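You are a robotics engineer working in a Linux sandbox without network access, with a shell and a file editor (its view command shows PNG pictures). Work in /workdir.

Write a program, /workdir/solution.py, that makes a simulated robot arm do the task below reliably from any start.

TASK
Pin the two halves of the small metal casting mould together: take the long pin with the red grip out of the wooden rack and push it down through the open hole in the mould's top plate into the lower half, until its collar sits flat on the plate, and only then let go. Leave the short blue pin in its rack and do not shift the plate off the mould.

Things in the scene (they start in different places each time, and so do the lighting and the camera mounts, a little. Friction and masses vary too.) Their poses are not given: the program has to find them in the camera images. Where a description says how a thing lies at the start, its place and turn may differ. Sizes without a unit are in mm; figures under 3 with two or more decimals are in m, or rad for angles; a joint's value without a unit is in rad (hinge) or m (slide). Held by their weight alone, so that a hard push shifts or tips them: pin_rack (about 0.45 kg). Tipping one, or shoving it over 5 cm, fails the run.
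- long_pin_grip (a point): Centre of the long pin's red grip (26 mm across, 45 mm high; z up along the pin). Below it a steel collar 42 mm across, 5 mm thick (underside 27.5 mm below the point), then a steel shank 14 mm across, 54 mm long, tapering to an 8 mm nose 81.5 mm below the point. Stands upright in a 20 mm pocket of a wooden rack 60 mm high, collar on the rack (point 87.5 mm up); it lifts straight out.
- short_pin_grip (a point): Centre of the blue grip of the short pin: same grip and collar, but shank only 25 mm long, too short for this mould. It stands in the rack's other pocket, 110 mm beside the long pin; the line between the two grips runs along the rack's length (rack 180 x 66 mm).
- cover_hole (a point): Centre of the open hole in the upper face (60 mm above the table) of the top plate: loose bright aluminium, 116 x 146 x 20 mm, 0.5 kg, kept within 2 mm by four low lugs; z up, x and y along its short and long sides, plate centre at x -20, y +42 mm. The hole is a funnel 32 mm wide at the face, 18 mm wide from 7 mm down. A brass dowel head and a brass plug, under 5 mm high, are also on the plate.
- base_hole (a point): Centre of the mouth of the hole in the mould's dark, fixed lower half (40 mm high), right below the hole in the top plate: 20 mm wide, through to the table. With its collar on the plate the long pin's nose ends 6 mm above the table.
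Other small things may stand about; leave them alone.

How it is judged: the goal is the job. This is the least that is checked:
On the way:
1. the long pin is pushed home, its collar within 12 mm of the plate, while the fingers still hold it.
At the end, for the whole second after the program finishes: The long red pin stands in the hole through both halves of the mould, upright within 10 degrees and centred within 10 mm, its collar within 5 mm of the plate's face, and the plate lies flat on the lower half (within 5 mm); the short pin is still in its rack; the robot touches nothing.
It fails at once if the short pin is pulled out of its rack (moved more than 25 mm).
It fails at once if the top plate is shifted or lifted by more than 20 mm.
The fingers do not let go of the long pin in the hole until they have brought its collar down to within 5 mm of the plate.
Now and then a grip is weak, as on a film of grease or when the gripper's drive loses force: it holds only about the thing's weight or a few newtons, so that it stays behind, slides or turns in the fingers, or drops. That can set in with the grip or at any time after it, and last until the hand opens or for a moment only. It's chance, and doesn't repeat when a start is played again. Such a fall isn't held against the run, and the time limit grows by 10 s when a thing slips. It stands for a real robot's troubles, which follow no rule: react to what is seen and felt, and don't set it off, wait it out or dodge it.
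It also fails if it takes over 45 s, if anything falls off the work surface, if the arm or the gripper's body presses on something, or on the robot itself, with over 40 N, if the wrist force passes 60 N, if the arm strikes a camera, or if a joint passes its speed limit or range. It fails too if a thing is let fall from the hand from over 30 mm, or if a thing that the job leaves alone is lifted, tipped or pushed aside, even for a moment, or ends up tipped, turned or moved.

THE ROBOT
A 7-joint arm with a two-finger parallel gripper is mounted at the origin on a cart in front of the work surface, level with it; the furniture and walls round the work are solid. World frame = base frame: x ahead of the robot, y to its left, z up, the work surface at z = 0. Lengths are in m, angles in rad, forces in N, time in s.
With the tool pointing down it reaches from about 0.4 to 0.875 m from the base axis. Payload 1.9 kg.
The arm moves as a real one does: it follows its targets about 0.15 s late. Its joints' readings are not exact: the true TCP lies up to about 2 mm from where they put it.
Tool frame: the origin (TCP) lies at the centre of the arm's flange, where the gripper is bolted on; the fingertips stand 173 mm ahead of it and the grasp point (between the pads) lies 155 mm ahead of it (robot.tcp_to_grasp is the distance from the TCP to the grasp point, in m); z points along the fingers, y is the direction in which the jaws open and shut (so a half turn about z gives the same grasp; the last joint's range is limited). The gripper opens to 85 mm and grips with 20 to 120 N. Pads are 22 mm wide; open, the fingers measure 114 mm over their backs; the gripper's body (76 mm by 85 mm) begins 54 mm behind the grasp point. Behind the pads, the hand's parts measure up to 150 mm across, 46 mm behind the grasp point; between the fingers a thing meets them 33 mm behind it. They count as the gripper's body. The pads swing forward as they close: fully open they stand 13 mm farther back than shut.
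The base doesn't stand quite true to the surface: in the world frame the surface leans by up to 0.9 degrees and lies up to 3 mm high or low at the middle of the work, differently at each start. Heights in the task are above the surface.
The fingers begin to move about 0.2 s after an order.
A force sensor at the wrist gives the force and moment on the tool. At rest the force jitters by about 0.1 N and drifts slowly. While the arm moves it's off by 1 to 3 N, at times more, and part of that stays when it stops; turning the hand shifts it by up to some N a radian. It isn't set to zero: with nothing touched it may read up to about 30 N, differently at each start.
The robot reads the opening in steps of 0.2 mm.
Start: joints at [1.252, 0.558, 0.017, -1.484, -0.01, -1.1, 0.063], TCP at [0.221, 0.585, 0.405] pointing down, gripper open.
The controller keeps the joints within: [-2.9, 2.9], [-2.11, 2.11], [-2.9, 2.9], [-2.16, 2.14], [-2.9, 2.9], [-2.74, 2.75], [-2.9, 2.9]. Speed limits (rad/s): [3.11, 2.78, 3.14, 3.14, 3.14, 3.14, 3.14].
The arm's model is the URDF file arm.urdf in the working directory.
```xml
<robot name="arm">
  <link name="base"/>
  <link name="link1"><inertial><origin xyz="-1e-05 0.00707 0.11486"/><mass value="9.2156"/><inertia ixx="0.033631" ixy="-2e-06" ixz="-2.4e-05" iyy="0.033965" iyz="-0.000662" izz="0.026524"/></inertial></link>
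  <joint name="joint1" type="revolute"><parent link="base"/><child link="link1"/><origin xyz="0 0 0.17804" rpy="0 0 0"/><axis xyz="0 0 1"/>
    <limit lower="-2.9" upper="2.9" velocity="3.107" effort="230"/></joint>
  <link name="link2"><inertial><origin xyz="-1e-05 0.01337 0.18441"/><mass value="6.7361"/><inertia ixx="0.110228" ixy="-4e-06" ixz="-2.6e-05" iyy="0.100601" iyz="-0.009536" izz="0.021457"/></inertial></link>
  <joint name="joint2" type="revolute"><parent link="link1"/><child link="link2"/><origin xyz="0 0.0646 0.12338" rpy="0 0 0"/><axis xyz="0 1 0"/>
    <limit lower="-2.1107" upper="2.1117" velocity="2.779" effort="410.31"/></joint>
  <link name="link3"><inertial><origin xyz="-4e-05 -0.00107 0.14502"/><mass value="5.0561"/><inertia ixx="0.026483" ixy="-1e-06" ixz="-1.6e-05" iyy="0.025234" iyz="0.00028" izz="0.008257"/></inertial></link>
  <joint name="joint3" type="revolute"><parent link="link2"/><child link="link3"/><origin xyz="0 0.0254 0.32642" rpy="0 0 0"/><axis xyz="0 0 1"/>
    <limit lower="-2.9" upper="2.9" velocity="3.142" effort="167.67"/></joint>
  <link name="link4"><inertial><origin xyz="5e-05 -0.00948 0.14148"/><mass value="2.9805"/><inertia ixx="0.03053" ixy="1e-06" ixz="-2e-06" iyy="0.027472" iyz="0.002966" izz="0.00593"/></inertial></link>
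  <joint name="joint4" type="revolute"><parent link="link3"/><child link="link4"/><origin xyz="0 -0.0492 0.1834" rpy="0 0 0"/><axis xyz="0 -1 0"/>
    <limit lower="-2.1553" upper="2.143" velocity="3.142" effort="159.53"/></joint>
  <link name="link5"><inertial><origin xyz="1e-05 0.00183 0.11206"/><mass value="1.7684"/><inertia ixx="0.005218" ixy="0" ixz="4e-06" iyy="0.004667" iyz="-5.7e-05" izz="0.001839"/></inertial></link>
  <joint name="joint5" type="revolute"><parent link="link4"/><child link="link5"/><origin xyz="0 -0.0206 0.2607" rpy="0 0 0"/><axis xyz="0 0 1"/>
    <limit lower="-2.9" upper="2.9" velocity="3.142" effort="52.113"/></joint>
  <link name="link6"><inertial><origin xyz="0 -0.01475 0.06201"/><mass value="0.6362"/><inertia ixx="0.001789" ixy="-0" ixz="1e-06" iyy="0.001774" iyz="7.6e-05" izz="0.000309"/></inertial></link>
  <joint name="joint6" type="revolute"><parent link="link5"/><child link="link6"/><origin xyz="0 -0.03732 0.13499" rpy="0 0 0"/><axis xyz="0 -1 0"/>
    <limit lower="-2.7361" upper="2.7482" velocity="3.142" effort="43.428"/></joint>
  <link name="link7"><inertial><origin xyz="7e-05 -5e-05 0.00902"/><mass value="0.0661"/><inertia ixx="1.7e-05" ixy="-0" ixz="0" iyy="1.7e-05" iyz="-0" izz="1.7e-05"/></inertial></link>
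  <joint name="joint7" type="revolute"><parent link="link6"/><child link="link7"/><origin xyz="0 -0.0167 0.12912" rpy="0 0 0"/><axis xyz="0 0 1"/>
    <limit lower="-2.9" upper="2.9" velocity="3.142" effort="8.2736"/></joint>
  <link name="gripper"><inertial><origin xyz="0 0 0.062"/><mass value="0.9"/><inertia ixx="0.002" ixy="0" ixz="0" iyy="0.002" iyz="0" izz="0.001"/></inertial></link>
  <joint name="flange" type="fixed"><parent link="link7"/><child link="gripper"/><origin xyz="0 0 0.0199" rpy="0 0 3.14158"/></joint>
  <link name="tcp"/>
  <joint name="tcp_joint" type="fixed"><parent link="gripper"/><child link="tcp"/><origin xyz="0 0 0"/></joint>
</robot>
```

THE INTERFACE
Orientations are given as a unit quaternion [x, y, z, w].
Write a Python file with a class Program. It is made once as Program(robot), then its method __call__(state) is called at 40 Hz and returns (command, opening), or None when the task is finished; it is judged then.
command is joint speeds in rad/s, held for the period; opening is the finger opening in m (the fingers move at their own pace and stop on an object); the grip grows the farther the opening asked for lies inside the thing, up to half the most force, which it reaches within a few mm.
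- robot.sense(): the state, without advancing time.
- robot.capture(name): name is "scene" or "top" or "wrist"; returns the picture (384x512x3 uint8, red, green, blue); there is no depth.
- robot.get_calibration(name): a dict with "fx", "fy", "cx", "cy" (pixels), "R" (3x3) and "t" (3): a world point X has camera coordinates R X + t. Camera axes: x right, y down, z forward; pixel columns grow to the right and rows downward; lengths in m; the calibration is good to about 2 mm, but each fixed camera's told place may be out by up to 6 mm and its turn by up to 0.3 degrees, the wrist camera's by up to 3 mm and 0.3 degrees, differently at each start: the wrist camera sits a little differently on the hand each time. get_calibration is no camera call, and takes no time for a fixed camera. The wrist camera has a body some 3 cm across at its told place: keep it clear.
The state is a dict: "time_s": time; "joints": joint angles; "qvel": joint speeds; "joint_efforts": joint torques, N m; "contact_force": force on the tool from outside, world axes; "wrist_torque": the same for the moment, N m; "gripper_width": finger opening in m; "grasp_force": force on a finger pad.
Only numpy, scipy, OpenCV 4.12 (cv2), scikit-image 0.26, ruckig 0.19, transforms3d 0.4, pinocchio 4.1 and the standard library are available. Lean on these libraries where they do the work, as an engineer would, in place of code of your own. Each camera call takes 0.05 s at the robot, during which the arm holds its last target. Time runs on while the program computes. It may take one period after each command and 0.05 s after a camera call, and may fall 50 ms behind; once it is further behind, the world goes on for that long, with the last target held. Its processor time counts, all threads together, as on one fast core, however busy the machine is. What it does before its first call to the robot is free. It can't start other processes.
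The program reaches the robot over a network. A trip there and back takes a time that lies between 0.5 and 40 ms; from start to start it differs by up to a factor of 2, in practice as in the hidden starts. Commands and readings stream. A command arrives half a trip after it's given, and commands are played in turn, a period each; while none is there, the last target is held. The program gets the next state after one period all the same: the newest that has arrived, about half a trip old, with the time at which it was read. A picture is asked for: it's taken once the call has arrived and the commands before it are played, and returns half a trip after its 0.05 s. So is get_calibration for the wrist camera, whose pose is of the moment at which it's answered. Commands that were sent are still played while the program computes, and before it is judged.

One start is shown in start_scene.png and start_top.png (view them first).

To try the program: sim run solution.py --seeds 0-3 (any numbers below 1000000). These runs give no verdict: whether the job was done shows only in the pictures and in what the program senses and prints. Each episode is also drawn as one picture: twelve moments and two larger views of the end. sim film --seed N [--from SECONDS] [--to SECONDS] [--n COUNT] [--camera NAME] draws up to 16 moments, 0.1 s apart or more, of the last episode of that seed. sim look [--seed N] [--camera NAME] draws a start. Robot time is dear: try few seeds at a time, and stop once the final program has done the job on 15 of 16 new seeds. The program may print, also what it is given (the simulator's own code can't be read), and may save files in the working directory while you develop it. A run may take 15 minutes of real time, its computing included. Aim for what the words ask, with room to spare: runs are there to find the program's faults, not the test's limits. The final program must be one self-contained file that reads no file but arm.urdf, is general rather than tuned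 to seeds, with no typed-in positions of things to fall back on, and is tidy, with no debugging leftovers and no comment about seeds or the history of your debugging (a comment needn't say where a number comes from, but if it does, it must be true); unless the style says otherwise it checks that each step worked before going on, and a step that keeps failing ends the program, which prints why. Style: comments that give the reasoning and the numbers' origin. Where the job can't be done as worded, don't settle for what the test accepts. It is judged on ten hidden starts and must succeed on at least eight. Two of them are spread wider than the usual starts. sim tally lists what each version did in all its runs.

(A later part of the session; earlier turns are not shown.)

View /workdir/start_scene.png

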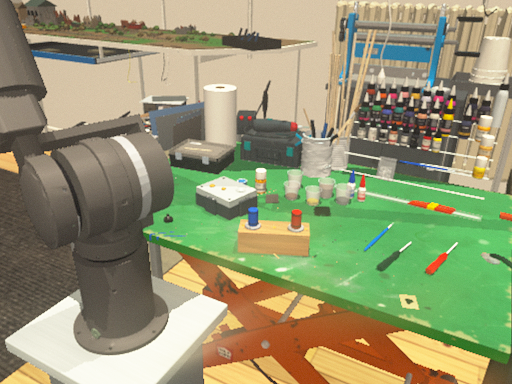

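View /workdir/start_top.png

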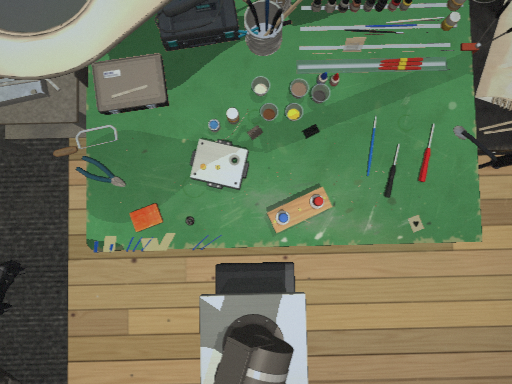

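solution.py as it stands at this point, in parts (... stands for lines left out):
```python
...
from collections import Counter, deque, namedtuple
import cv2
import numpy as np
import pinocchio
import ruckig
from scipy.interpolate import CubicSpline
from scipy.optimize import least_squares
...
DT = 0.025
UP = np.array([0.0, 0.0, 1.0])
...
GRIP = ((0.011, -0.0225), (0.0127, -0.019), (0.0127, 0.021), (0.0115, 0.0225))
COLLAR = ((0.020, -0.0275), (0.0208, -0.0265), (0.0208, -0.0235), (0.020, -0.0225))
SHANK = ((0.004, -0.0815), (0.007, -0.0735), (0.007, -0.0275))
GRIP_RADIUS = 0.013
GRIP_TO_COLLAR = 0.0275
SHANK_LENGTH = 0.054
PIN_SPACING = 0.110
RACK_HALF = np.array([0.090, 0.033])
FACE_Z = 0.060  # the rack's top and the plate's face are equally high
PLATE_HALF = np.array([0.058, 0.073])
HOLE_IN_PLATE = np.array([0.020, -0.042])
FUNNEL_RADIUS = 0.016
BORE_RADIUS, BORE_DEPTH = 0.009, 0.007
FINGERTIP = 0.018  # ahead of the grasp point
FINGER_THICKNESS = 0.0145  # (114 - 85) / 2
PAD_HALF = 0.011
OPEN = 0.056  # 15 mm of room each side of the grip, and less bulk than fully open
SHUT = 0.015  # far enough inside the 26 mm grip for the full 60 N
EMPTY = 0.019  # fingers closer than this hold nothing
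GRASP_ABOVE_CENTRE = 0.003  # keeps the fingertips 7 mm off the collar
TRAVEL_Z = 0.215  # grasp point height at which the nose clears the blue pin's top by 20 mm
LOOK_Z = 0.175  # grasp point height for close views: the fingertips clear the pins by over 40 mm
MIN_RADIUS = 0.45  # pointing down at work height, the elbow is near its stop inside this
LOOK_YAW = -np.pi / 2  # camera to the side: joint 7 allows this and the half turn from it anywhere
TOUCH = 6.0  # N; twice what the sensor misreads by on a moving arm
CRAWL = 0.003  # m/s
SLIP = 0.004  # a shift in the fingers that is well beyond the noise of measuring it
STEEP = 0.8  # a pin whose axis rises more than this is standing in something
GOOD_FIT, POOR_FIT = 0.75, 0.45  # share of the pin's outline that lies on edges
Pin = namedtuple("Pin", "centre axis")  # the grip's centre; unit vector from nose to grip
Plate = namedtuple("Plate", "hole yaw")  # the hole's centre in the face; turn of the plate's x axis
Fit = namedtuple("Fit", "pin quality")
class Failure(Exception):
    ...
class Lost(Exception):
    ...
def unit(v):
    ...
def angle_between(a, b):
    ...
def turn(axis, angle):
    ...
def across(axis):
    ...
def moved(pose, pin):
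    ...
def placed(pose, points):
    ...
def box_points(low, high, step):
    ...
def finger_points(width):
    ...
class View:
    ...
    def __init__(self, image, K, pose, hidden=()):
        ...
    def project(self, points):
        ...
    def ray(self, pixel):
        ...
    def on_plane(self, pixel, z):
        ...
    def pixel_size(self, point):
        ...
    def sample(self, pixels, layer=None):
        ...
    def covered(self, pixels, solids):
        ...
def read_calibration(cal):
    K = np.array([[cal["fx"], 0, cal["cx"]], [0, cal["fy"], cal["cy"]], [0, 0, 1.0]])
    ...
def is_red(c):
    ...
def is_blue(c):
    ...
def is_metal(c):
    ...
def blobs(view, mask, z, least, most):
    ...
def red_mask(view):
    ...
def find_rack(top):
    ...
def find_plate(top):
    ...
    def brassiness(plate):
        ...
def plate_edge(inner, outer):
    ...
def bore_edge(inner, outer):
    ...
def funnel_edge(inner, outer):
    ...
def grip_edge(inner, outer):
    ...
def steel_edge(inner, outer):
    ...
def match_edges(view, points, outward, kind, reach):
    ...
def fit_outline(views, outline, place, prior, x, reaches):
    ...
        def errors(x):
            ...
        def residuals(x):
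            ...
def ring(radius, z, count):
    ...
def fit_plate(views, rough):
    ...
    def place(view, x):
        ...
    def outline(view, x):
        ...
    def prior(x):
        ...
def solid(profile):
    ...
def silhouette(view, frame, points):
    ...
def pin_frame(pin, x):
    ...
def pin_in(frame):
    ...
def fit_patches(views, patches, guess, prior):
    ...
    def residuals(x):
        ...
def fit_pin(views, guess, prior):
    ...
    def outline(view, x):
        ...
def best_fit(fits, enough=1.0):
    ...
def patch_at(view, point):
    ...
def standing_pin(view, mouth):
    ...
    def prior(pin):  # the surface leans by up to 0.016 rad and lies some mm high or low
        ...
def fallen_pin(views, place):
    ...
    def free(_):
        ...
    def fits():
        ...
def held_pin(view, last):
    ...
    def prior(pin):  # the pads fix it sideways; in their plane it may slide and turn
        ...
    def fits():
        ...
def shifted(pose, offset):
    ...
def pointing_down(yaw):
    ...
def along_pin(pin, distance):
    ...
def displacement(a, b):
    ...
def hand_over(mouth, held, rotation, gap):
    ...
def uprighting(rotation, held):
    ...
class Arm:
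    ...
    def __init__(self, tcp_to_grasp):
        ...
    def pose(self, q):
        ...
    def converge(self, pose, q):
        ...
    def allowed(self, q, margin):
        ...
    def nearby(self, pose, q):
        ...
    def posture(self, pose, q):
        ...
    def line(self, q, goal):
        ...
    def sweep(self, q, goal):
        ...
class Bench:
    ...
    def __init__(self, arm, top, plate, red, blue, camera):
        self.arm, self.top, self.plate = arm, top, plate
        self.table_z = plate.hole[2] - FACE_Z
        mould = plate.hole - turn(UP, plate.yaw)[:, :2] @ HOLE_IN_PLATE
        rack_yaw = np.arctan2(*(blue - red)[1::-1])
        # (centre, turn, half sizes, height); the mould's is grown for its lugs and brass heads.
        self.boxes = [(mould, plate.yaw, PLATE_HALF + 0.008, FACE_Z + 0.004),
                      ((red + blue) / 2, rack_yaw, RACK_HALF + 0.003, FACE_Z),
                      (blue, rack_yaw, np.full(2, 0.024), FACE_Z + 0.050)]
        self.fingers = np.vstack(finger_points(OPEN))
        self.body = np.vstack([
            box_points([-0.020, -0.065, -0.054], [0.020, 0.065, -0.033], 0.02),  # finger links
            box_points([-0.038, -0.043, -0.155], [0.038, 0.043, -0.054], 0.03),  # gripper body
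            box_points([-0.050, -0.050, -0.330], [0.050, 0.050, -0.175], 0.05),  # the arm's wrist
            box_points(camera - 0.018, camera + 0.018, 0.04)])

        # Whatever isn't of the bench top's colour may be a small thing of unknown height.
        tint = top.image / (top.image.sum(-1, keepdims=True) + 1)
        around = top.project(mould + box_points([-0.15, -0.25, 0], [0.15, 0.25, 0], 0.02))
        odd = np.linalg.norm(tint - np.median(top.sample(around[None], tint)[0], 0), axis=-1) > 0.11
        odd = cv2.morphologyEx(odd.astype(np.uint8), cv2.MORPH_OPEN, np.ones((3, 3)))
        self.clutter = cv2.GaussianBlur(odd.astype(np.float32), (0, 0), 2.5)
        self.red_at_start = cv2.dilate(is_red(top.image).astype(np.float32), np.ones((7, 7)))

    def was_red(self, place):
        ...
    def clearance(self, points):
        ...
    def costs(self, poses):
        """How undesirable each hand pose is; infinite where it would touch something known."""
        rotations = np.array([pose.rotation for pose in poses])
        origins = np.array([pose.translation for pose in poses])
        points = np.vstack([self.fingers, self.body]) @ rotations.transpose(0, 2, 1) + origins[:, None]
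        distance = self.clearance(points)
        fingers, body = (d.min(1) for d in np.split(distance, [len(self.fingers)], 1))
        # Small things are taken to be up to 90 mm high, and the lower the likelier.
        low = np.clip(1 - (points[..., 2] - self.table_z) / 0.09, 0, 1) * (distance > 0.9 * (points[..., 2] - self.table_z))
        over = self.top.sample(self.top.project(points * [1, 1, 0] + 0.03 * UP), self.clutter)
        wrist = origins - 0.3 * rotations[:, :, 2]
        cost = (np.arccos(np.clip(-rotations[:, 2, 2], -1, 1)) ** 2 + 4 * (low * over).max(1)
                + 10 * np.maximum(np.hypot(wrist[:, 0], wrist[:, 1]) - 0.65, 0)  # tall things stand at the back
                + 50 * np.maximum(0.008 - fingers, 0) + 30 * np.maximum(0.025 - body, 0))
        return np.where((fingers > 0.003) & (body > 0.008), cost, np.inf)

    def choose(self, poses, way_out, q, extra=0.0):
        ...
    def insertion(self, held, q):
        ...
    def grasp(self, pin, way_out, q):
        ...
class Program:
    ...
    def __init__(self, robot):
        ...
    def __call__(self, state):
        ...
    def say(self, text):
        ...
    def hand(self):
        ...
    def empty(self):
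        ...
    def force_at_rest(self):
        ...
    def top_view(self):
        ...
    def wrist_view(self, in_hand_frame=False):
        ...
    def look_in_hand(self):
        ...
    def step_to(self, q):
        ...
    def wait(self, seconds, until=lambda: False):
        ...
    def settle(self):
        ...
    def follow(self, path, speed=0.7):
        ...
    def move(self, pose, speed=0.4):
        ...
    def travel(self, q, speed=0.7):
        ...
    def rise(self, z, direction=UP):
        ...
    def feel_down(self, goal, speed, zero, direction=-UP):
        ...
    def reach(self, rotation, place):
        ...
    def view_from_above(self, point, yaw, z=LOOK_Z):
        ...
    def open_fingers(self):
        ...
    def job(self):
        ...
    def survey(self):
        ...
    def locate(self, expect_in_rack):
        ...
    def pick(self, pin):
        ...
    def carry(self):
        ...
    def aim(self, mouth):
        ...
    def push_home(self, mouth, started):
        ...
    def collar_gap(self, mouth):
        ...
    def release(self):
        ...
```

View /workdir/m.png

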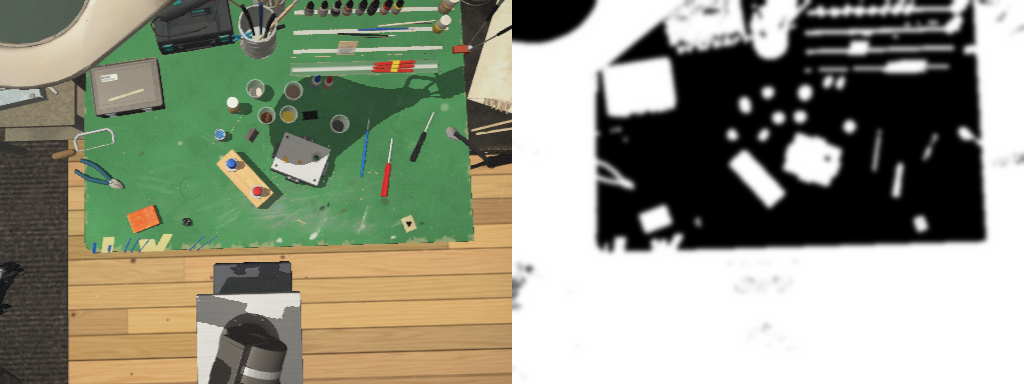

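```bash
cd /workdir; python - <<'E'
s=open('solution.py').read()
s=s.replace('''        low = np.clip(1 - (points[..., 2] - self.table_z) / 0.09, 0, 1) * (distance > 0.9 * (points[..., 2] - self.table_z))
''','''        height = points[..., 2] - self.table_z
        low = np.clip(1 - height / 0.09, 0, 1) * (distance > height - 0.045)
''')
s=s.replace('''        wrist = origins - 0.3 * rotations[:, :, 2]
''','''        # Tall things stand at the back of the bench, so the wrist shouldn't lean far out there.
        wrist_radius = np.linalg.norm((origins - 0.3 * rotations[:, :, 2])[:, :2], axis=1)
        lean = wrist_radius - np.maximum(np.linalg.norm(origins[:, :2], axis=1), 0.65)
''').replace('''                + 10 * np.maximum(np.hypot(wrist[:, 0], wrist[:, 1]) - 0.65, 0)  # tall things stand at the back
''','''                + 10 * np.maximum(lean, 0)
''').replace("        low = np.clip(1 - height / 0.09, 0, 1) * (distance > height - 0.045)\n","        low = np.clip(1 - height / 0.09, 0, 1)\n")
s=s.replace('''        self.clutter = cv2.GaussianBlur(odd.astype(np.float32), (0, 0), 2.5)
''','''        for centre, yaw, half, height in self.boxes:  # these are known, and dealt with exactly
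            corners = box_points([*-half - 0.01, 0], [*half + 0.01, height], 1.0)
            pixels = top.project(corners @ turn(UP, yaw).T + centre * [1, 1, 0])
            cv2.fillConvexPoly(odd, cv2.convexHull(np.round(pixels).astype(np.int32)), 0)
        self.clutter = cv2.GaussianBlur(cv2.dilate(odd, np.ones((5, 5))).astype(np.float32), (0, 0), 2)
''')
open('solution.py','w').write(s)
E
cat solution.py dbg_tail.py > dbg.py; sim run dbg.py --seeds 3
```

```text
seed 3: ran (33.52 s, 0.68 s of it while the program computed)
  peaks (forces smoothed over 0.04 s; joint_speed as a share of its limit): {'wrist_N': 21.49, 'joint_speed': 0.65}
  printed:
      5.0 s  hole at [0.5296 0.0797 0.0603]
      6.3 s     pick [ 0.503  -0.1246  0.085 ] q=[1.0]
      9.7 s     in hand [1.109  0.332  0.5296] [ 0.0439  0.0006 -0.999 ] d=3.8 q=[0.85] w=24.8 f=59
     10.8 s     in hand failed q []
     10.8 s  the pin has left the fingers; starting again
     11.9 s     pick [ 0.4962 -0.1233  0.0834] q=[0.89]
     15.3 s     in hand [ 1.8906  0.3808 -1.2472] [ 0.0455  0.0004 -0.999 ] d=5.5 q=[0.83] w=24.8 f=59
     16.6 s     in hand [ 1.2971  0.5079 -0.2958] [ 0.0288  0.0021 -0.9996] d=1.3 q=[0.89] w=24.8 f=59
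     18.0 s     in hand [ 1.2966  0.4636 -0.2832] [ 0.0285  0.0038 -0.9996] d=0.2 q=[0.89] w=24.8 f=59
     19.0 s     in hand [0.9243 0.6356 0.2792] [ 0.0212  0.0026 -0.9998] d=0.7 q=[0.88] w=24.8 f=59
     20.7 s     in hand [ 2.4927  0.3559 -1.9591] [ 0.0608 -0.0004 -0.9981] d=2.9 q=[0.9] w=24.8 f=59
     21.8 s     in hand [ 3.4057  0.197  -3.1636] [ 0.0802  0.0011 -0.9968] d=1.5 q=[0.92] w=24.8 f=59
     22.8 s     in hand [ 3.1605  0.2381 -2.9255] [ 0.0782 -0.0004 -0.9969] d=0.3 q=[0.9] w=24.8 f=60
     22.8 s  the pin isn't home: the collar is 4 mm above the face
     24.0 s     in hand [1.031  0.5953 0.1651] [ 0.0215  0.004  -0.9998] d=4.2 q=[0.89] w=24.8 f=59
     24.6 s     in hand [0.9311 0.5915 0.2482] [ 0.0209  0.002  -0.9998] d=0.2 q=[0.87] w=24.8 f=59
     26.3 s     in hand [ 2.338   0.3485 -1.7121] [ 0.0532 -0.0011 -0.9986] d=2.4 q=[0.92] w=24.8 f=59
     27.5 s     in hand [ 2.8753  0.2686 -2.4319] [ 0.0662 -0.0006 -0.9978] d=1.0 q=[0.92] w=24.8 f=59
     28.6 s     in hand [ 3.1806  0.235  -2.9133] [ 0.0796 -0.0003 -0.9968] d=1.0 q=[0.91] w=24.8 f=61
     28.6 s  the pin isn't home: the collar is 4 mm above the face
     29.6 s     in hand [0.9459 0.5888 0.2787] [ 0.0203  0.003  -0.9998] d=4.3 q=[0.91] w=24.8 f=60
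     30.3 s     in hand [0.8219 0.6137 0.3745] [ 0.0191  0.0021 -0.9998] d=0.2 q=[0.87] w=24.8 f=60
     31.4 s     in hand [ 1.332   0.5675 -0.2671] [ 0.0288  0.0031 -0.9996] d=0.8 q=[0.89] w=24.8 f=60
     31.4 s  the pin isn't home: the collar is 58 mm above the face
     32.1 s     in hand [0.965  0.6118 0.2308] [ 0.0201  0.0045 -0.9998] d=0.6 q=[0.87] w=24.8 f=60
     32.1 s  giving up: the pin won't go home
    /workdir/data/run_003.pkl [0.87]
seed 3 drawn, picture: /workdir/pics/film_4_3.png
1 run
```

View /workdir/pics/film_4_3.png

```bash
cd /workdir; cat > lg.py <<'E'
from solution import *
import pickle,sys
np.set_printoptions(precision=1,suppress=True,linewidth=200,floatmode='fixed')
log,pics,plate=pickle.load(open('data/run_%03d.pkl'%int(sys.argv[1]),'rb')); arm=Arm(.1547)
a,b=map(float,sys.argv[2:4]); k=int(sys.argv[4]) if len(sys.argv)>4 else 1
for st,q,o in log[::k]:
    if a<=st['time_s']<=b: print('%.3f'%st['time_s'],'F',st['contact_force'],'meas',1000*arm.pose(st['joints']).translation,'tgt',1000*arm.pose(q).translation,'%.1f %.0f'%(1000*st['gripper_width'],st['grasp_force']))
E
python lg.py 3 8 11 4; echo; python lg.py 3 19 21.8 3; python lg.py 3 21.8 23.2; python lg.py 3 30.2 31.4 2
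```

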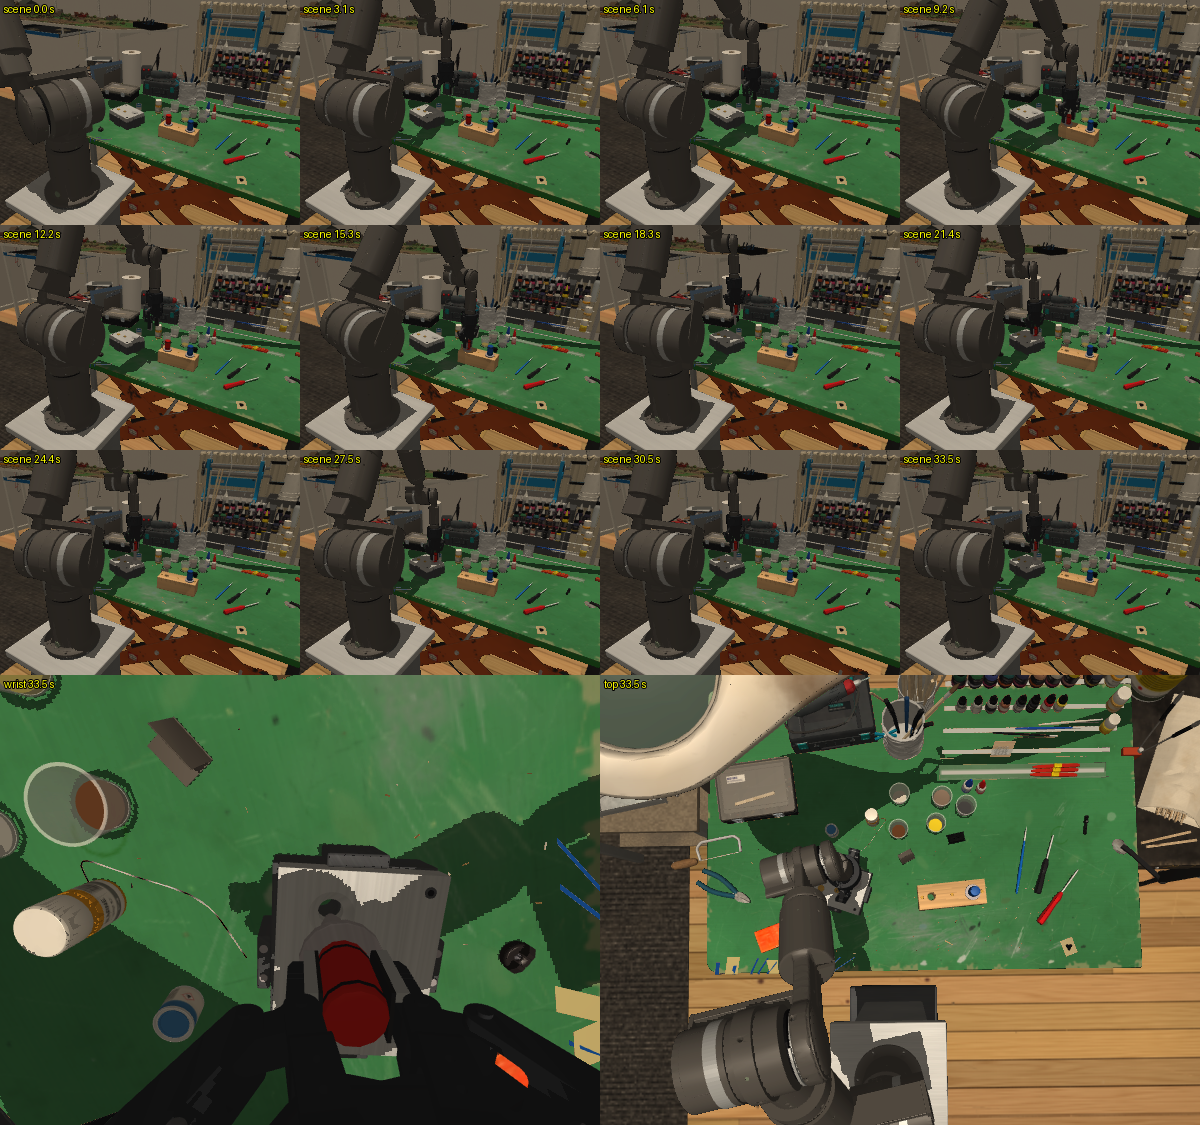

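```text
8.025 F [ 3.1 -0.6  0.6] meas [ 504.4 -124.1  123.8] tgt [ 503.0 -124.6  123.0] 56.0 0
8.125 F [ 3.3 -0.9  0.4] meas [ 504.1 -124.1  123.5] tgt [ 502.8 -124.7  121.1] 56.0 0
8.225 F [ 3.0 -0.7  0.4] meas [ 504.3 -124.5  123.2] tgt [ 502.6 -124.7  115.4] 56.0 0
8.325 F [ 3.5 -1.0  1.0] meas [ 504.5 -124.6  120.2] tgt [ 502.3 -124.8  109.4] 56.0 0
8.425 F [ 3.2 -1.9  0.6] meas [ 503.8 -124.5  113.9] tgt [ 502.1 -124.8  103.4] 56.0 0
8.525 F [ 3.8 -0.9 -0.0] meas [ 502.9 -124.8  106.9] tgt [ 502.0 -124.8   97.4] 56.0 0
8.625 F [ 3.4 -0.5  0.4] meas [ 502.6 -125.0  100.5] tgt [ 502.1 -124.7   91.5] 56.0 0
8.725 F [ 3.8 -0.5 -0.5] meas [ 502.5 -125.0   94.6] tgt [ 502.2 -124.6   88.2] 56.0 0
8.825 F [ 2.5 -0.5 -0.4] meas [ 502.3 -125.0   90.2] tgt [ 502.3 -124.5   88.0] 56.0 0
8.925 F [ 3.3 -0.8  0.0] meas [ 502.4 -125.0   88.7] tgt [ 502.4 -124.5   88.0] 56.0 0
9.025 F [ 3.4 -0.5  0.2] meas [ 502.6 -125.1   88.6] tgt [ 502.5 -124.4   88.0] 56.0 0
9.125 F [ 3.3 -0.6  0.1] meas [ 502.7 -125.1   88.6] tgt [ 502.5 -124.4   88.0] 56.0 0
9.225 F [ 3.3 -0.5  0.1] meas [ 502.7 -125.1   88.6] tgt [ 502.5 -124.4   88.0] 56.0 0
9.325 F [ 3.1 -0.5  0.1] meas [ 502.7 -125.1   88.6] tgt [ 502.5 -124.4   88.0] 42.8 0
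9.425 F [ 3.1 -0.5  0.1] meas [ 502.7 -125.1   88.6] tgt [ 502.5 -124.4   88.0] 27.7 0
9.525 F [ 0.9  0.4 22.6] meas [ 502.8 -125.1   88.8] tgt [ 502.5 -124.4   88.0] 24.8 59
9.683 F [ 3.2 -0.6 -0.3] meas [ 502.8 -125.1   88.7] tgt [ 502.5 -124.4   88.0] 24.8 59
9.783 F [ 3.0 -0.5 -0.2] meas [ 502.8 -125.1   88.6] tgt [ 502.5 -124.4   91.1] 25.9 6
9.883 F [ 4.8 -1.1 -0.5] meas [ 502.6 -125.1   88.8] tgt [ 502.5 -124.4  104.6] 25.9 5
9.983 F [ 3.9 -1.9 -3.5] meas [ 497.7 -124.3   94.9] tgt [ 502.5 -124.4  129.9] 25.9 4
10.083 F [ 3.9  0.8 -1.8] meas [ 495.7 -124.3  114.2] tgt [ 502.5 -124.4  161.5] 25.9 2
10.183 F [ 2.8 -0.4 -1.2] meas [ 497.0 -125.0  143.1] tgt [ 502.5 -124.4  190.2] 16.5 0
10.283 F [ 3.8 -3.2  1.6] meas [ 498.4 -125.6  173.3] tgt [ 502.5 -124.4  208.2] 14.9 0
10.383 F [3.0 0.8 1.2] meas [ 499.2 -126.1  196.5] tgt [ 502.5 -124.4  214.6] 14.9 0
10.483 F [ 2.1 -0.6  0.6] meas [ 499.5 -126.3  208.7] tgt [ 502.5 -124.4  215.0] 14.9 0
10.583 F [ 3.5 -0.5  0.1] meas [ 500.4 -126.1  212.6] tgt [ 502.5 -124.4  215.0] 14.9 0
10.683 F [ 3.0 -0.8 -0.2] meas [ 501.1 -125.6  213.4] tgt [ 502.5 -124.4  215.0] 14.9 0
10.783 F [ 3.0 -0.5 -0.1] meas [ 501.6 -125.3  213.8] tgt [ 502.5 -124.4  215.0] 14.9 0
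10.883 F [ 3.3 -0.7 -0.1] meas [ 502.0 -125.2  214.1] tgt [ 502.4 -123.3  214.5] 14.9 0
10.983 F [ 3.4 -1.5  0.0] meas [ 502.3 -124.6  214.6] tgt [ 500.7 -111.3  208.8] 14.9 0

19.092 F [ 3.3 -0.7 -1.2] meas [531.1  81.0 152.4] tgt [530.2  80.9 149.8] 24.8 59
19.167 F [ 3.5 -0.7 -1.2] meas [531.2  81.0 152.1] tgt [530.1  80.9 147.6] 24.8 59
19.242 F [ 3.5 -0.9 -0.5] meas [531.2  81.0 151.3] tgt [530.0  80.8 145.3] 24.8 59
19.317 F [ 3.8 -1.0 -1.2] meas [531.1  81.0 149.2] tgt [529.9  80.8 143.1] 24.8 59
19.392 F [ 3.5 -1.1 -1.4] meas [530.7  80.9 146.6] tgt [529.8  80.8 140.8] 24.8 59
19.467 F [ 3.4 -0.6 -1.4] meas [530.5  80.8 143.9] tgt [529.8  80.8 138.6] 24.8 59
19.542 F [ 4.3 -0.7 -1.3] meas [530.3  80.8 141.4] tgt [529.8  80.8 136.3] 24.8 59
19.617 F [ 3.4 -0.8 -1.1] meas [530.3  80.8 139.1] tgt [529.8  80.8 134.1] 24.8 59
19.692 F [ 3.7 -0.3 -0.7] meas [530.3  80.8 136.8] tgt [529.8  80.8 131.8] 24.8 59
19.767 F [ 3.8 -1.2 -0.3] meas [530.4  80.8 134.6] tgt [529.9  80.8 129.6] 24.8 59
19.842 F [ 4.1 -0.9 -1.0] meas [530.4  80.8 132.3] tgt [529.9  80.8 127.3] 24.8 59
19.917 F [ 2.5 -0.9 -0.7] meas [530.4  80.8 130.1] tgt [529.9  80.9 125.1] 24.8 59
19.992 F [ 3.2 -0.2 -0.9] meas [530.4  81.0 127.8] tgt [529.9  80.9 122.8] 24.8 59
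20.067 F [ 3.5 -0.2 -1.5] meas [530.4  81.3 125.6] tgt [529.9  80.8 120.6] 24.8 59
20.142 F [ 2.9 -1.0 -1.7] meas [530.4  81.4 123.3] tgt [529.9  80.8 118.3] 24.8 59
20.217 F [ 3.1 -0.3 -1.5] meas [530.4  81.4 121.1] tgt [530.0  80.7 116.1] 24.8 59
20.292 F [ 2.9 -0.4 -1.7] meas [530.4  81.4 118.8] tgt [530.0  80.6 113.8] 24.8 59
20.367 F [ 2.7 -0.4 -1.4] meas [530.4  81.4 116.6] tgt [530.0  80.5 113.1] 24.8 59
20.442 F [ 3.0 -0.7 -1.4] meas [530.3  81.3 114.7] tgt [530.0  80.5 113.1] 24.8 59
20.517 F [ 3.2 -0.7 -1.3] meas [530.2  81.3 113.9] tgt [530.1  80.4 113.1] 24.8 59
20.592 F [ 3.5 -0.5 -1.3] meas [530.3  81.3 113.7] tgt [530.1  80.3 113.1] 24.8 59
20.717 F [ 3.1 -0.6 -1.2] meas [530.4  81.4 113.7] tgt [530.1  80.2 112.1] 24.8 59
20.792 F [ 3.3 -1.0 -1.4] meas [530.7  81.4 113.7] tgt [530.0  80.0 109.9] 24.8 59
20.867 F [ 4.3 -0.3 -0.3] meas [531.3  81.6 113.0] tgt [529.9  79.9 107.6] 24.8 59
20.942 F [ 3.9 -0.4 -0.4] meas [530.7  81.4 110.8] tgt [529.8  79.7 105.4] 24.8 59
21.017 F [ 2.9 -0.0 -2.0] meas [530.1  81.3 108.2] tgt [529.8  79.5 103.1] 24.8 59
21.092 F [ 2.9 -1.0 -1.4] meas [530.0  81.3 105.7] tgt [529.8  79.4 100.9] 24.8 59
21.167 F [ 3.8 -0.6 -0.9] meas [530.0  81.2 103.5] tgt [529.8  79.2  98.6] 24.8 59
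21.242 F [ 2.9  0.1 -0.9] meas [530.1  80.8 101.3] tgt [529.9  79.1  96.4] 24.8 59
21.317 F [ 3.4 -0.3 -1.4] meas [530.2  80.2  99.1] tgt [529.9  79.0  94.1] 24.8 59
21.392 F [ 2.8 -0.2 -0.6] meas [530.3  79.7  96.8] tgt [529.9  79.1  91.9] 24.8 59
21.467 F [ 3.5  0.0 -0.8] meas [530.4  79.4  94.6] tgt [529.9  79.2  89.9] 24.8 59
21.542 F [ 2.5 -0.5 -1.3] meas [530.4  79.3  92.4] tgt [529.8  79.3  89.8] 24.8 59
21.617 F [ 3.1 -0.8 -1.5] meas [530.2  79.3  90.9] tgt [529.8  79.4  89.8] 24.8 59
21.692 F [ 3.3 -0.5 -1.0] meas [530.2  79.3  90.4] tgt [529.8  79.6  89.8] 24.8 59
21.767 F [ 3.4 -0.6 -0.9] meas [530.3  79.3  90.4] tgt [529.8  79.7  89.8] 24.8 59
21.842 F [ 3.3 -0.6 -1.1] meas [530.4  79.3  90.4] tgt [529.8  79.8  89.7] 24.8 59
21.867 F [ 3.3 -0.7 -1.1] meas [530.4  79.3  90.4] tgt [529.8  79.8  89.6] 24.8 59
21.892 F [ 3.5 -0.6 -1.1] meas [530.4  79.3  90.4] tgt [529.8  79.9  89.5] 24.8 59
21.917 F [ 3.3 -0.7 -1.0] meas [530.4  79.3  90.4] tgt [529.7  79.9  89.5] 24.8 59
21.942 F [ 3.2 -0.4 -0.9] meas [530.4  79.3  90.4] tgt [529.7  80.0  89.4] 24.8 59
21.967 F [ 3.3 -0.5 -1.0] meas [530.4  79.3  90.4] tgt [529.7  80.0  89.3] 24.8 59
21.992 F [ 3.3 -0.4 -1.3] meas [530.5  79.4  90.4] tgt [529.7  80.0  89.2] 24.8 59
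22.017 F [ 3.3 -0.4 -1.2] meas [530.5  79.4  90.4] tgt [529.6  80.1  89.2] 24.8 59
22.042 F [ 3.5 -0.5 -1.2] meas [530.6  79.4  90.4] tgt [529.6  80.1  89.1] 24.8 59
22.067 F [ 3.5 -0.4 -1.2] meas [530.6  79.4  90.4] tgt [529.6  80.2  89.0] 24.8 59
22.092 F [ 3.3 -0.7 -1.3] meas [530.7  79.4  90.4] tgt [529.5  80.2  88.9] 24.8 59
22.117 F [ 3.4 -0.8 -1.1] meas [530.7  79.4  90.4] tgt [529.5  80.2  88.9] 24.8 59
22.142 F [ 3.3 -0.8 -1.3] meas [530.8  79.4  90.4] tgt [529.5  80.3  88.8] 24.8 59
22.167 F [ 3.3 -0.8 -1.3] meas [530.8  79.5  90.4] tgt [529.4  80.3  88.7] 24.8 59
22.192 F [ 3.3 -0.6 -1.1] meas [530.9  79.5  90.4] tgt [529.4  80.3  88.6] 24.8 59
22.217 F [ 3.2 -0.7 -1.1] meas [530.9  79.5  90.4] tgt [529.3  80.4  88.6] 24.8 59
22.242 F [ 3.2 -0.6 -1.1] meas [531.0  79.5  90.3] tgt [529.3  80.4  88.5] 24.8 59
22.267 F [ 3.5 -0.2 -0.5] meas [530.9  79.5  90.1] tgt [529.2  80.4  88.4] 24.8 59
22.292 F [ 3.3 -0.4 -0.5] meas [530.6  79.4  89.9] tgt [529.2  80.5  88.3] 24.8 59
22.317 F [ 2.8 -0.3 -1.1] meas [530.2  79.3  89.6] tgt [529.1  80.5  88.3] 24.8 59
22.342 F [ 2.4  0.3 -0.8] meas [529.9  79.3  89.4] tgt [529.1  80.5  88.2] 24.8 59
22.367 F [ 2.9 -0.2 -0.8] meas [529.7  79.2  89.2] tgt [529.1  80.6  88.1] 24.8 59
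22.392 F [ 3.0 -0.7  2.9] meas [529.7  79.2  89.1] tgt [529.1  80.6  88.0] 24.8 59
22.417 F [2.6 0.4 4.3] meas [529.7  79.1  89.0] tgt [529.2  80.7  88.0] 24.8 59
22.442 F [2.9 0.1 4.3] meas [529.8  79.0  89.0] tgt [529.2  80.7  87.9] 24.8 59
22.467 F [2.6 0.3 4.6] meas [529.8  78.8  89.0] tgt [529.2  80.8  87.8] 24.8 59
22.492 F [2.6 0.3 4.7] meas [529.9  78.8  89.0] tgt [529.2  80.9  87.7] 24.8 59
22.517 F [2.4 0.1 5.8] meas [529.9  78.7  89.0] tgt [529.2  80.9  87.7] 24.8 59
22.542 F [2.2 0.1 7.3] meas [529.9  78.7  89.0] tgt [529.2  80.9  89.3] 24.8 60
22.567 F [ 2.0 -0.1  8.5] meas [529.9  78.7  89.0] tgt [529.2  80.9  89.3] 24.8 60
22.592 F [ 2.1 -0.1  8.2] meas [529.9  78.7  89.0] tgt [529.2  80.9  89.3] 24.8 60
22.617 F [ 2.2 -0.1  8.3] meas [529.9  78.7  89.0] tgt [529.2  80.9  89.3] 24.8 60
22.642 F [ 2.2 -0.1  8.1] meas [529.9  78.7  89.0] tgt [529.2  80.9  89.3] 24.8 60
22.667 F [ 2.1 -0.1  8.3] meas [529.9  78.7  89.0] tgt [529.2  80.9  89.3] 24.8 60
22.692 F [ 2.0 -0.1  8.3] meas [529.9  78.7  89.0] tgt [529.2  80.9  89.3] 24.8 60
22.717 F [ 2.1 -0.1  8.2] meas [529.9  78.7  89.0] tgt [529.2  80.9  89.3] 24.8 60
22.742 F [ 2.2 -0.1  8.3] meas [529.9  78.7  89.0] tgt [529.2  80.9  89.3] 24.8 60
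22.767 F [ 2.1 -0.1  8.1] meas [529.9  78.7  89.0] tgt [529.2  80.9  89.3] 24.8 60
22.792 F [ 2.1 -0.1  8.3] meas [529.9  78.7  89.0] tgt [529.2  80.9  89.3] 24.8 60
22.867 F [ 2.0 -0.1  8.1] meas [529.9  78.7  89.0] tgt [529.2  80.9  89.3] 24.8 60
22.892 F [ 2.0 -0.0  8.2] meas [529.9  78.7  89.0] tgt [529.2  80.9  89.5] 24.8 60
22.917 F [ 2.1 -0.1  8.2] meas [529.9  78.7  89.0] tgt [529.2  80.9  90.0] 24.8 60
22.942 F [ 2.1 -0.1  8.3] meas [529.9  78.7  89.0] tgt [529.2  80.9  90.9] 24.8 60
22.967 F [ 2.1 -0.2  8.2] meas [529.9  78.7  89.0] tgt [529.2  80.9  92.4] 24.8 60
22.992 F [ 2.0 -0.1  8.2] meas [529.9  78.7  89.0] tgt [529.2  80.9  94.7] 24.8 60
23.017 F [ 2.2 -0.2  8.1] meas [529.9  78.7  89.0] tgt [529.2  80.9  97.7] 24.8 60
23.042 F [4.3 0.4 6.2] meas [529.8  78.7  89.0] tgt [529.2  80.9 101.4] 24.8 60
23.067 F [ 4.1  0.5 -0.3] meas [529.5  78.6  89.1] tgt [529.2  80.9 105.6] 24.8 59
23.092 F [ 5.8  2.2 -3.3] meas [528.7  78.4  89.7] tgt [529.2  80.9 110.3] 24.8 59
23.117 F [ 9.6  5.1 -3.8] meas [528.1  78.3  90.8] tgt [529.2  80.9 115.3] 24.8 59
23.142 F [13.4  5.4 -4.1] meas [527.6  78.3  92.6] tgt [529.2  80.9 120.3] 24.8 59
23.167 F [15.2  5.1 -4.4] meas [527.3  78.3  95.1] tgt [529.2  80.9 125.3] 24.8 59
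23.192 F [15.7  6.1 -4.3] meas [527.2  78.4  98.4] tgt [529.2  80.9 130.2] 24.8 59
30.200 F [ 3.3 -0.8 -0.9] meas [530.9  81.4 152.9] tgt [530.5  81.0 152.1] 24.8 60
30.300 F [ 3.4 -0.6 -0.9] meas [530.9  81.4 152.9] tgt [530.4  80.9 151.8] 24.8 60
30.350 F [ 3.4 -0.7 -0.8] meas [530.9  81.4 152.9] tgt [530.4  80.9 150.4] 24.8 60
30.400 F [ 3.4 -0.6 -0.7] meas [530.9  81.4 152.9] tgt [530.4  80.8 148.9] 24.8 60
30.450 F [ 3.5 -0.7 -0.9] meas [530.9  81.4 152.9] tgt [530.3  80.8 147.4] 24.8 60
30.500 F [ 2.8 -0.7 -1.1] meas [530.9  81.4 152.9] tgt [530.3  80.7 145.9] 24.8 60
30.550 F [ 3.7 -1.1 -1.0] meas [531.9  81.6 152.8] tgt [530.2  80.7 144.4] 24.8 60
30.600 F [ 3.3 -1.1 -0.3] meas [533.1  82.0 152.2] tgt [530.0  80.6 142.9] 24.8 60
30.650 F [ 3.5 -1.2 -0.3] meas [533.9  82.2 150.9] tgt [529.8  80.5 141.4] 24.8 60
30.700 F [ 3.5 -0.2 -0.4] meas [534.6  82.4 149.2] tgt [529.4  80.4 139.9] 24.8 60
30.750 F [ 4.4 -0.9 -0.5] meas [534.9  82.5 147.2] tgt [529.0  80.2 138.4] 24.8 60
30.800 F [ 3.3 -0.2 -0.6] meas [533.7  82.3 144.7] tgt [528.6  80.0 136.9] 24.8 60
30.850 F [ 3.6 -0.1  6.2] meas [532.3  82.0 142.3] tgt [528.3  79.9 135.4] 24.8 60
30.900 F [ 4.5 -0.3 -2.5] meas [531.4  81.9 140.3] tgt [528.3  79.9 145.3] 24.8 60
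30.950 F [ 2.7 -0.4 -0.8] meas [530.4  81.7 139.8] tgt [528.3  79.9 145.3] 24.8 60
31.000 F [ 4.2 -0.1 -1.1] meas [530.0  81.6 140.1] tgt [528.3  79.9 145.3] 24.8 60
31.050 F [ 3.6 -1.1 -0.7] meas [529.0  81.2 140.9] tgt [528.3  79.9 145.3] 24.8 60
31.100 F [ 3.7 -0.9 -1.2] meas [528.5  81.1 142.0] tgt [528.3  79.9 145.3] 24.8 60
31.150 F [ 3.5 -0.8 -0.7] meas [528.4  81.1 143.1] tgt [528.3  79.9 145.3] 24.8 60
31.200 F [ 3.3 -0.1 -0.6] meas [528.3  81.0 143.9] tgt [528.3  79.9 145.3] 24.8 60
31.250 F [ 3.1 -0.2 -1.0] meas [528.3  81.0 144.5] tgt [528.3  79.9 145.3] 24.8 60
31.300 F [ 3.6 -0.5 -1.0] meas [528.2  81.0 144.9] tgt [528.3  79.9 145.3] 24.8 60
31.400 F [ 3.3 -0.4 -1.1] meas [528.1  81.0 145.3] tgt [528.3  79.9 145.4] 24.8 60
```

```bash
cd /workdir; cat > lj.py <<'E'
from solution import *
import pickle,sys
np.set_printoptions(precision=1,suppress=True,linewidth=200,floatmode='fixed',formatter={'float':lambda x:'%6.1f'%x})
log,pics,plate=pickle.load(open('data/run_%03d.pkl'%int(sys.argv[1]),'rb')); arm=Arm(.1547)
a,b=map(float,sys.argv[2:4]); k=int(sys.argv[4]) if len(sys.argv)>4 else 1
q0=None
for st,q,o in log[::k]:
    if a<=st['time_s']<=b:
        if q0 is None:q0=q
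        i=[0,1,3,4,5]
        print('%.3f'%st['time_s'],'tgt',1000*(q-q0)[i],'meas',1000*(st['joints']-q0)[i],'tau',st['joint_efforts'][i])
E
python lj.py 3 9.68 10.9 2; echo; python lj.py 3 29.0 31.0 2
```

```text
9.683 tgt [   0.0    0.0    0.0    0.0    0.0] meas [  -1.3   -1.2    0.1   -0.1    0.4] tau [  -0.4  -32.0   -1.5   -4.7    1.7]
9.733 tgt [  -0.0   -1.1    0.3    0.1   -1.4] meas [  -1.3   -1.1    0.1   -0.1    0.4] tau [   0.3  -32.6   -1.3   -4.7    1.7]
9.783 tgt [  -0.0   -5.3    1.5    0.3   -6.9] meas [  -1.3   -1.1    0.0   -0.1    0.4] tau [   1.1  -38.9   -0.6   -4.6    1.3]
9.833 tgt [  -0.0  -14.3    4.3    0.8  -18.6] meas [  -1.3   -1.1    0.1   -0.1    0.4] tau [   2.0  -60.9    1.5   -4.6   -0.5]
9.883 tgt [  -0.0  -28.3    8.9    1.6  -37.1] meas [  -1.3   -1.4    0.1   -0.1   -0.6] tau [   2.9  -96.7    6.3   -4.3   -3.3]
9.933 tgt [  -0.1  -46.9   15.7    2.6  -62.6] meas [  -1.3   -4.6    0.1   -0.1   -9.7] tau [   3.7 -119.4   15.1   -3.9   -3.0]
9.983 tgt [  -0.1  -69.5   25.0    3.7  -94.5] meas [  -1.3  -13.2    0.1   -0.1  -25.0] tau [   4.2 -124.7   27.1   -3.4   -3.1]
10.033 tgt [  -0.2  -94.0   36.6    4.8 -130.6] meas [  -1.3  -27.4    2.7   -0.1  -46.1] tau [   4.0 -118.0   29.4   -2.8   -2.8]
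10.083 tgt [  -0.2 -118.3   49.8    5.8 -168.0] meas [  -1.3  -46.2    9.5   -0.1  -72.1] tau [   3.9 -108.0   28.7   -2.0   -2.8]
10.133 tgt [  -0.3 -140.5   63.6    6.7 -204.0] meas [  -1.3  -68.3   19.0   -0.1 -102.7] tau [   3.7  -94.4   28.4   -1.3   -2.7]
10.183 tgt [  -0.3 -159.2   76.5    7.5 -235.6] meas [  -1.3  -92.1   30.5   -0.1 -135.8] tau [   3.5  -78.0   27.8   -0.6   -2.7]
10.233 tgt [  -0.3 -173.4   87.3    8.0 -260.6] meas [  -1.3 -115.7   43.0   -0.1 -169.4] tau [   3.3  -61.0   27.0    0.0   -2.4]
10.283 tgt [  -0.4 -183.2   95.3    8.3 -278.4] meas [  -1.3 -137.6   55.5   -0.1 -201.0] tau [   3.2  -46.1   26.0    0.5   -2.2]
10.333 tgt [  -0.4 -189.0  100.2    8.5 -289.2] meas [  -1.3 -156.2   67.0   -0.1 -228.6] tau [   3.2  -35.9   25.1    1.0   -2.0]
10.383 tgt [  -0.4 -191.4  102.3    8.6 -293.7] meas [  -1.3 -170.7   76.6   -0.1 -250.7] tau [   3.1  -30.7   24.3    1.3   -1.9]
10.433 tgt [  -0.4 -191.9  102.8    8.6 -294.6] meas [  -1.3 -181.0   83.9   -0.1 -266.9] tau [   3.2  -30.1   24.7    1.7   -1.9]
10.483 tgt [  -0.4 -191.9  102.8    8.6 -294.6] meas [  -1.3 -187.1   89.2   -0.1 -278.0] tau [   3.9  -34.3   25.5    3.1   -1.8]
10.533 tgt [  -0.4 -191.9  102.8    8.6 -294.6] meas [  -1.3 -189.9   93.3   -0.1 -284.8] tau [   4.5  -43.5   25.5    4.4   -1.9]
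10.583 tgt [  -0.4 -191.9  102.8    8.6 -294.6] meas [  -1.3 -190.6   96.1    1.6 -288.6] tau [   5.0  -53.4   25.7    3.6   -2.0]
10.633 tgt [  -0.4 -191.9  102.8    8.6 -294.6] meas [  -1.3 -190.6   98.0    3.5 -290.9] tau [   5.7  -55.5   26.3    3.6   -2.0]
10.683 tgt [  -0.4 -191.9  102.8    8.6 -294.6] meas [  -1.3 -190.6   99.2    4.5 -292.3] tau [   6.3  -57.5   26.4    3.6   -2.0]
10.733 tgt [  -0.4 -191.9  102.8    8.6 -294.6] meas [  -1.3 -190.6  100.2    5.3 -293.1] tau [   6.9  -60.0   26.5    3.6   -2.0]
10.783 tgt [  -0.4 -191.9  102.8    8.6 -294.6] meas [  -1.3 -190.6  100.9    5.9 -293.6] tau [   7.5  -62.6   26.5    3.6   -2.0]
10.833 tgt [  -0.3 -191.9  102.7    8.6 -294.6] meas [  -1.3 -190.6  101.5    6.5 -293.9] tau [   8.1  -65.4   26.5    3.6   -2.0]
10.883 tgt [   1.6 -191.9  101.2    8.6 -293.0] meas [  -1.3 -190.6  101.9    6.9 -294.0] tau [   9.5  -66.6   26.4    3.6   -2.0]

29.000 tgt [   0.0    0.0    0.0    0.0    0.0] meas [  -1.3   49.0  -23.4   -9.1   67.3] tau [  16.1 -108.5   20.4   -0.8   -7.8]
29.050 tgt [  -0.0  -12.8    6.1    1.3  -18.9] meas [  -1.3   35.4  -18.8   -9.0   48.9] tau [  16.0  -91.6   19.3    0.3   -6.7]
29.100 tgt [  -0.0  -21.7   10.7    2.2  -32.3] meas [  -1.1   20.2  -13.6   -9.0   26.7] tau [  13.4  -73.7   21.7    1.3   -3.6]
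29.150 tgt [  -0.0  -26.2   13.1    2.6  -39.3] meas [  -0.7    5.5   -9.0   -9.0    6.3] tau [  12.2  -57.3   23.2    2.2   -3.3]
29.200 tgt [  -0.0  -27.7   13.9    2.8  -41.5] meas [  -0.5   -6.9   -4.5   -9.0   -9.7] tau [  12.6  -47.4   24.7    3.7   -2.4]
29.250 tgt [  -0.0  -27.8   13.9    2.8  -41.7] meas [  -0.5  -16.2   -0.1   -8.0  -23.0] tau [  13.6  -43.0   25.1    4.0   -1.6]
29.300 tgt [  -0.0  -27.8   13.9    2.8  -41.7] meas [  -0.4  -22.1    3.9   -5.1  -30.3] tau [  13.6  -45.0   24.3    3.6   -2.0]
29.350 tgt [  -0.0  -27.8   13.9    2.8  -41.7] meas [  -0.4  -25.1    6.9   -3.4  -34.5] tau [  13.6  -52.3   24.1    3.6   -2.0]
29.400 tgt [  -0.0  -27.8   13.9    2.8  -41.7] meas [  -0.3  -26.1    9.0   -2.1  -37.2] tau [  13.7  -60.7   24.6    3.6   -2.0]
29.450 tgt [  -0.0  -27.8   13.9    2.8  -41.7] meas [  -0.3  -26.2   10.3   -1.0  -38.8] tau [  13.9  -66.0   25.1    3.6   -2.1]
29.500 tgt [  -0.0  -27.8   13.9    2.8  -41.7] meas [  -0.2  -26.2   11.2   -0.3  -39.8] tau [  13.9  -68.6   25.3    3.6   -2.1]
29.550 tgt [  -0.0  -27.8   13.9    2.8  -41.7] meas [  -0.2  -26.2   11.9    0.3  -40.3] tau [  13.9  -71.5   25.3    3.6   -2.1]
29.650 tgt [  -0.0  -27.8   13.9    2.8  -41.7] meas [  -0.1  -26.4   12.9    1.2  -41.0] tau [  13.9  -72.1   25.4    3.6   -2.1]
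29.700 tgt [  -0.0  -28.0   14.2    2.8  -42.2] meas [  -0.1  -27.0   13.3    1.5  -41.1] tau [  13.9  -70.1   25.4    3.6   -2.1]
29.750 tgt [  -0.1  -28.6   15.3    2.9  -43.8] meas [  -0.1  -27.6   13.6    1.7  -41.4] tau [  13.8  -69.3   25.6    3.6   -2.1]
29.800 tgt [  -0.2  -29.5   16.8    3.0  -46.3] meas [  -0.1  -28.2   14.1    2.0  -41.9] tau [  13.8  -70.0   25.9    3.6   -2.1]
29.850 tgt [  -0.2  -30.4   18.3    3.2  -48.7] meas [  -0.1  -28.9   14.9    2.2  -43.2] tau [  13.7  -70.8   26.1    3.6   -2.2]
29.900 tgt [  -0.3  -31.0   19.2    3.2  -50.1] meas [  -0.1  -29.7   16.0    2.4  -44.9] tau [  13.4  -70.6   25.9    3.6   -2.1]
29.950 tgt [  -0.3  -31.1   19.4    3.3  -50.5] meas [  -0.1  -30.6   17.4    2.6  -46.8] tau [  13.3  -69.2   25.5    3.6   -2.1]
30.000 tgt [  -0.3  -31.1   19.4    3.3  -50.5] meas [  -0.1  -31.4   18.5    2.7  -48.2] tau [  13.1  -67.4   25.1    3.6   -2.0]
30.050 tgt [  -0.3  -31.1   19.4    3.3  -50.5] meas [  -0.1  -32.0   19.2    2.8  -49.2] tau [  13.0  -66.8   25.1    3.6   -2.0]
30.100 tgt [  -0.3  -31.1   19.4    3.3  -50.5] meas [  -0.1  -32.3   19.6    2.9  -49.7] tau [  13.0  -67.1   25.3    3.6   -2.1]
30.150 tgt [  -0.3  -31.1   19.4    3.3  -50.5] meas [  -0.1  -32.4   19.8    3.0  -50.1] tau [  12.8  -67.9   25.4    3.6   -2.1]
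30.200 tgt [  -0.3  -31.1   19.4    3.3  -50.5] meas [  -0.1  -32.4   19.8    3.0  -50.3] tau [  12.7  -67.7   25.5    3.6   -2.1]
30.300 tgt [  -0.3  -30.7   19.1    3.2  -49.7] meas [  -0.1  -32.4   19.9    3.1  -50.4] tau [  12.5  -67.3   25.5    3.6   -2.1]
30.350 tgt [  -0.4  -28.8   17.9    3.0  -46.6] meas [  -0.1  -32.4   19.9    3.1  -50.4] tau [  12.2  -64.3   25.1    3.5   -1.9]
30.400 tgt [  -0.4  -26.6   16.6    2.8  -43.1] meas [  -0.1  -32.4   19.9    3.1  -50.4] tau [  11.9  -55.5   23.4    3.5   -1.0]
30.450 tgt [  -0.5  -24.5   15.2    2.6  -39.7] meas [  -0.1  -32.4   19.9    3.1  -50.4] tau [  11.5  -43.0   20.9    3.4    0.6]
30.500 tgt [  -0.6  -22.4   13.9    2.4  -36.3] meas [  -0.1  -32.4   19.9    3.1  -50.3] tau [  11.1  -28.1   17.5    3.3    2.6]
30.550 tgt [  -0.6  -20.3   12.6    2.2  -32.8] meas [  -0.1  -32.3   19.9    3.1  -46.9] tau [  10.7  -15.9   13.6    3.1    2.1]
30.600 tgt [  -0.7  -18.3   10.9    1.9  -29.2] meas [  -0.1  -31.1   19.9    3.1  -42.4] tau [  10.2  -14.6    8.9    2.9    1.9]
30.650 tgt [  -0.8  -16.5    9.0    1.7  -25.4] meas [  -0.1  -28.8   19.9    3.1  -38.4] tau [   9.6  -18.3    3.1    2.5    2.0]
30.700 tgt [  -0.9  -14.8    6.8    1.5  -21.5] meas [  -0.1  -25.7   19.9    3.1  -34.4] tau [   8.9  -23.2   -3.8    2.2    2.0]
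30.750 tgt [  -1.0  -13.2    4.4    1.2  -17.5] meas [  -0.1  -22.5   18.9    3.1  -30.0] tau [   8.2  -26.4   -5.2    1.9    1.8]
30.800 tgt [  -1.1  -11.5    2.1    1.0  -13.6] meas [  -0.1  -19.5   15.7    3.1  -26.0] tau [   7.4  -28.3   -3.5    1.5    2.0]
30.850 tgt [  -1.3   -9.7    0.2    0.7   -9.8] meas [  -0.1  -16.9   11.9    3.0  -22.0] tau [   6.4  -28.5   -2.5    1.1    2.0]
30.900 tgt [  -1.3  -24.5    7.7    2.2  -32.1] meas [  -0.1  -14.8    8.9    3.1  -18.2] tau [   5.5  -46.3   -0.9    0.8    1.1]
30.950 tgt [  -1.3  -24.5    7.7    2.2  -32.1] meas [  -0.0  -14.7    7.2    3.1  -18.2] tau [   4.7  -73.1    0.6    0.7   -1.6]
31.000 tgt [  -1.3  -24.5    7.7    2.2  -32.1] meas [  -0.1  -15.1    7.2    3.1  -19.6] tau [   3.9  -80.4    1.6    0.8   -2.6]
```

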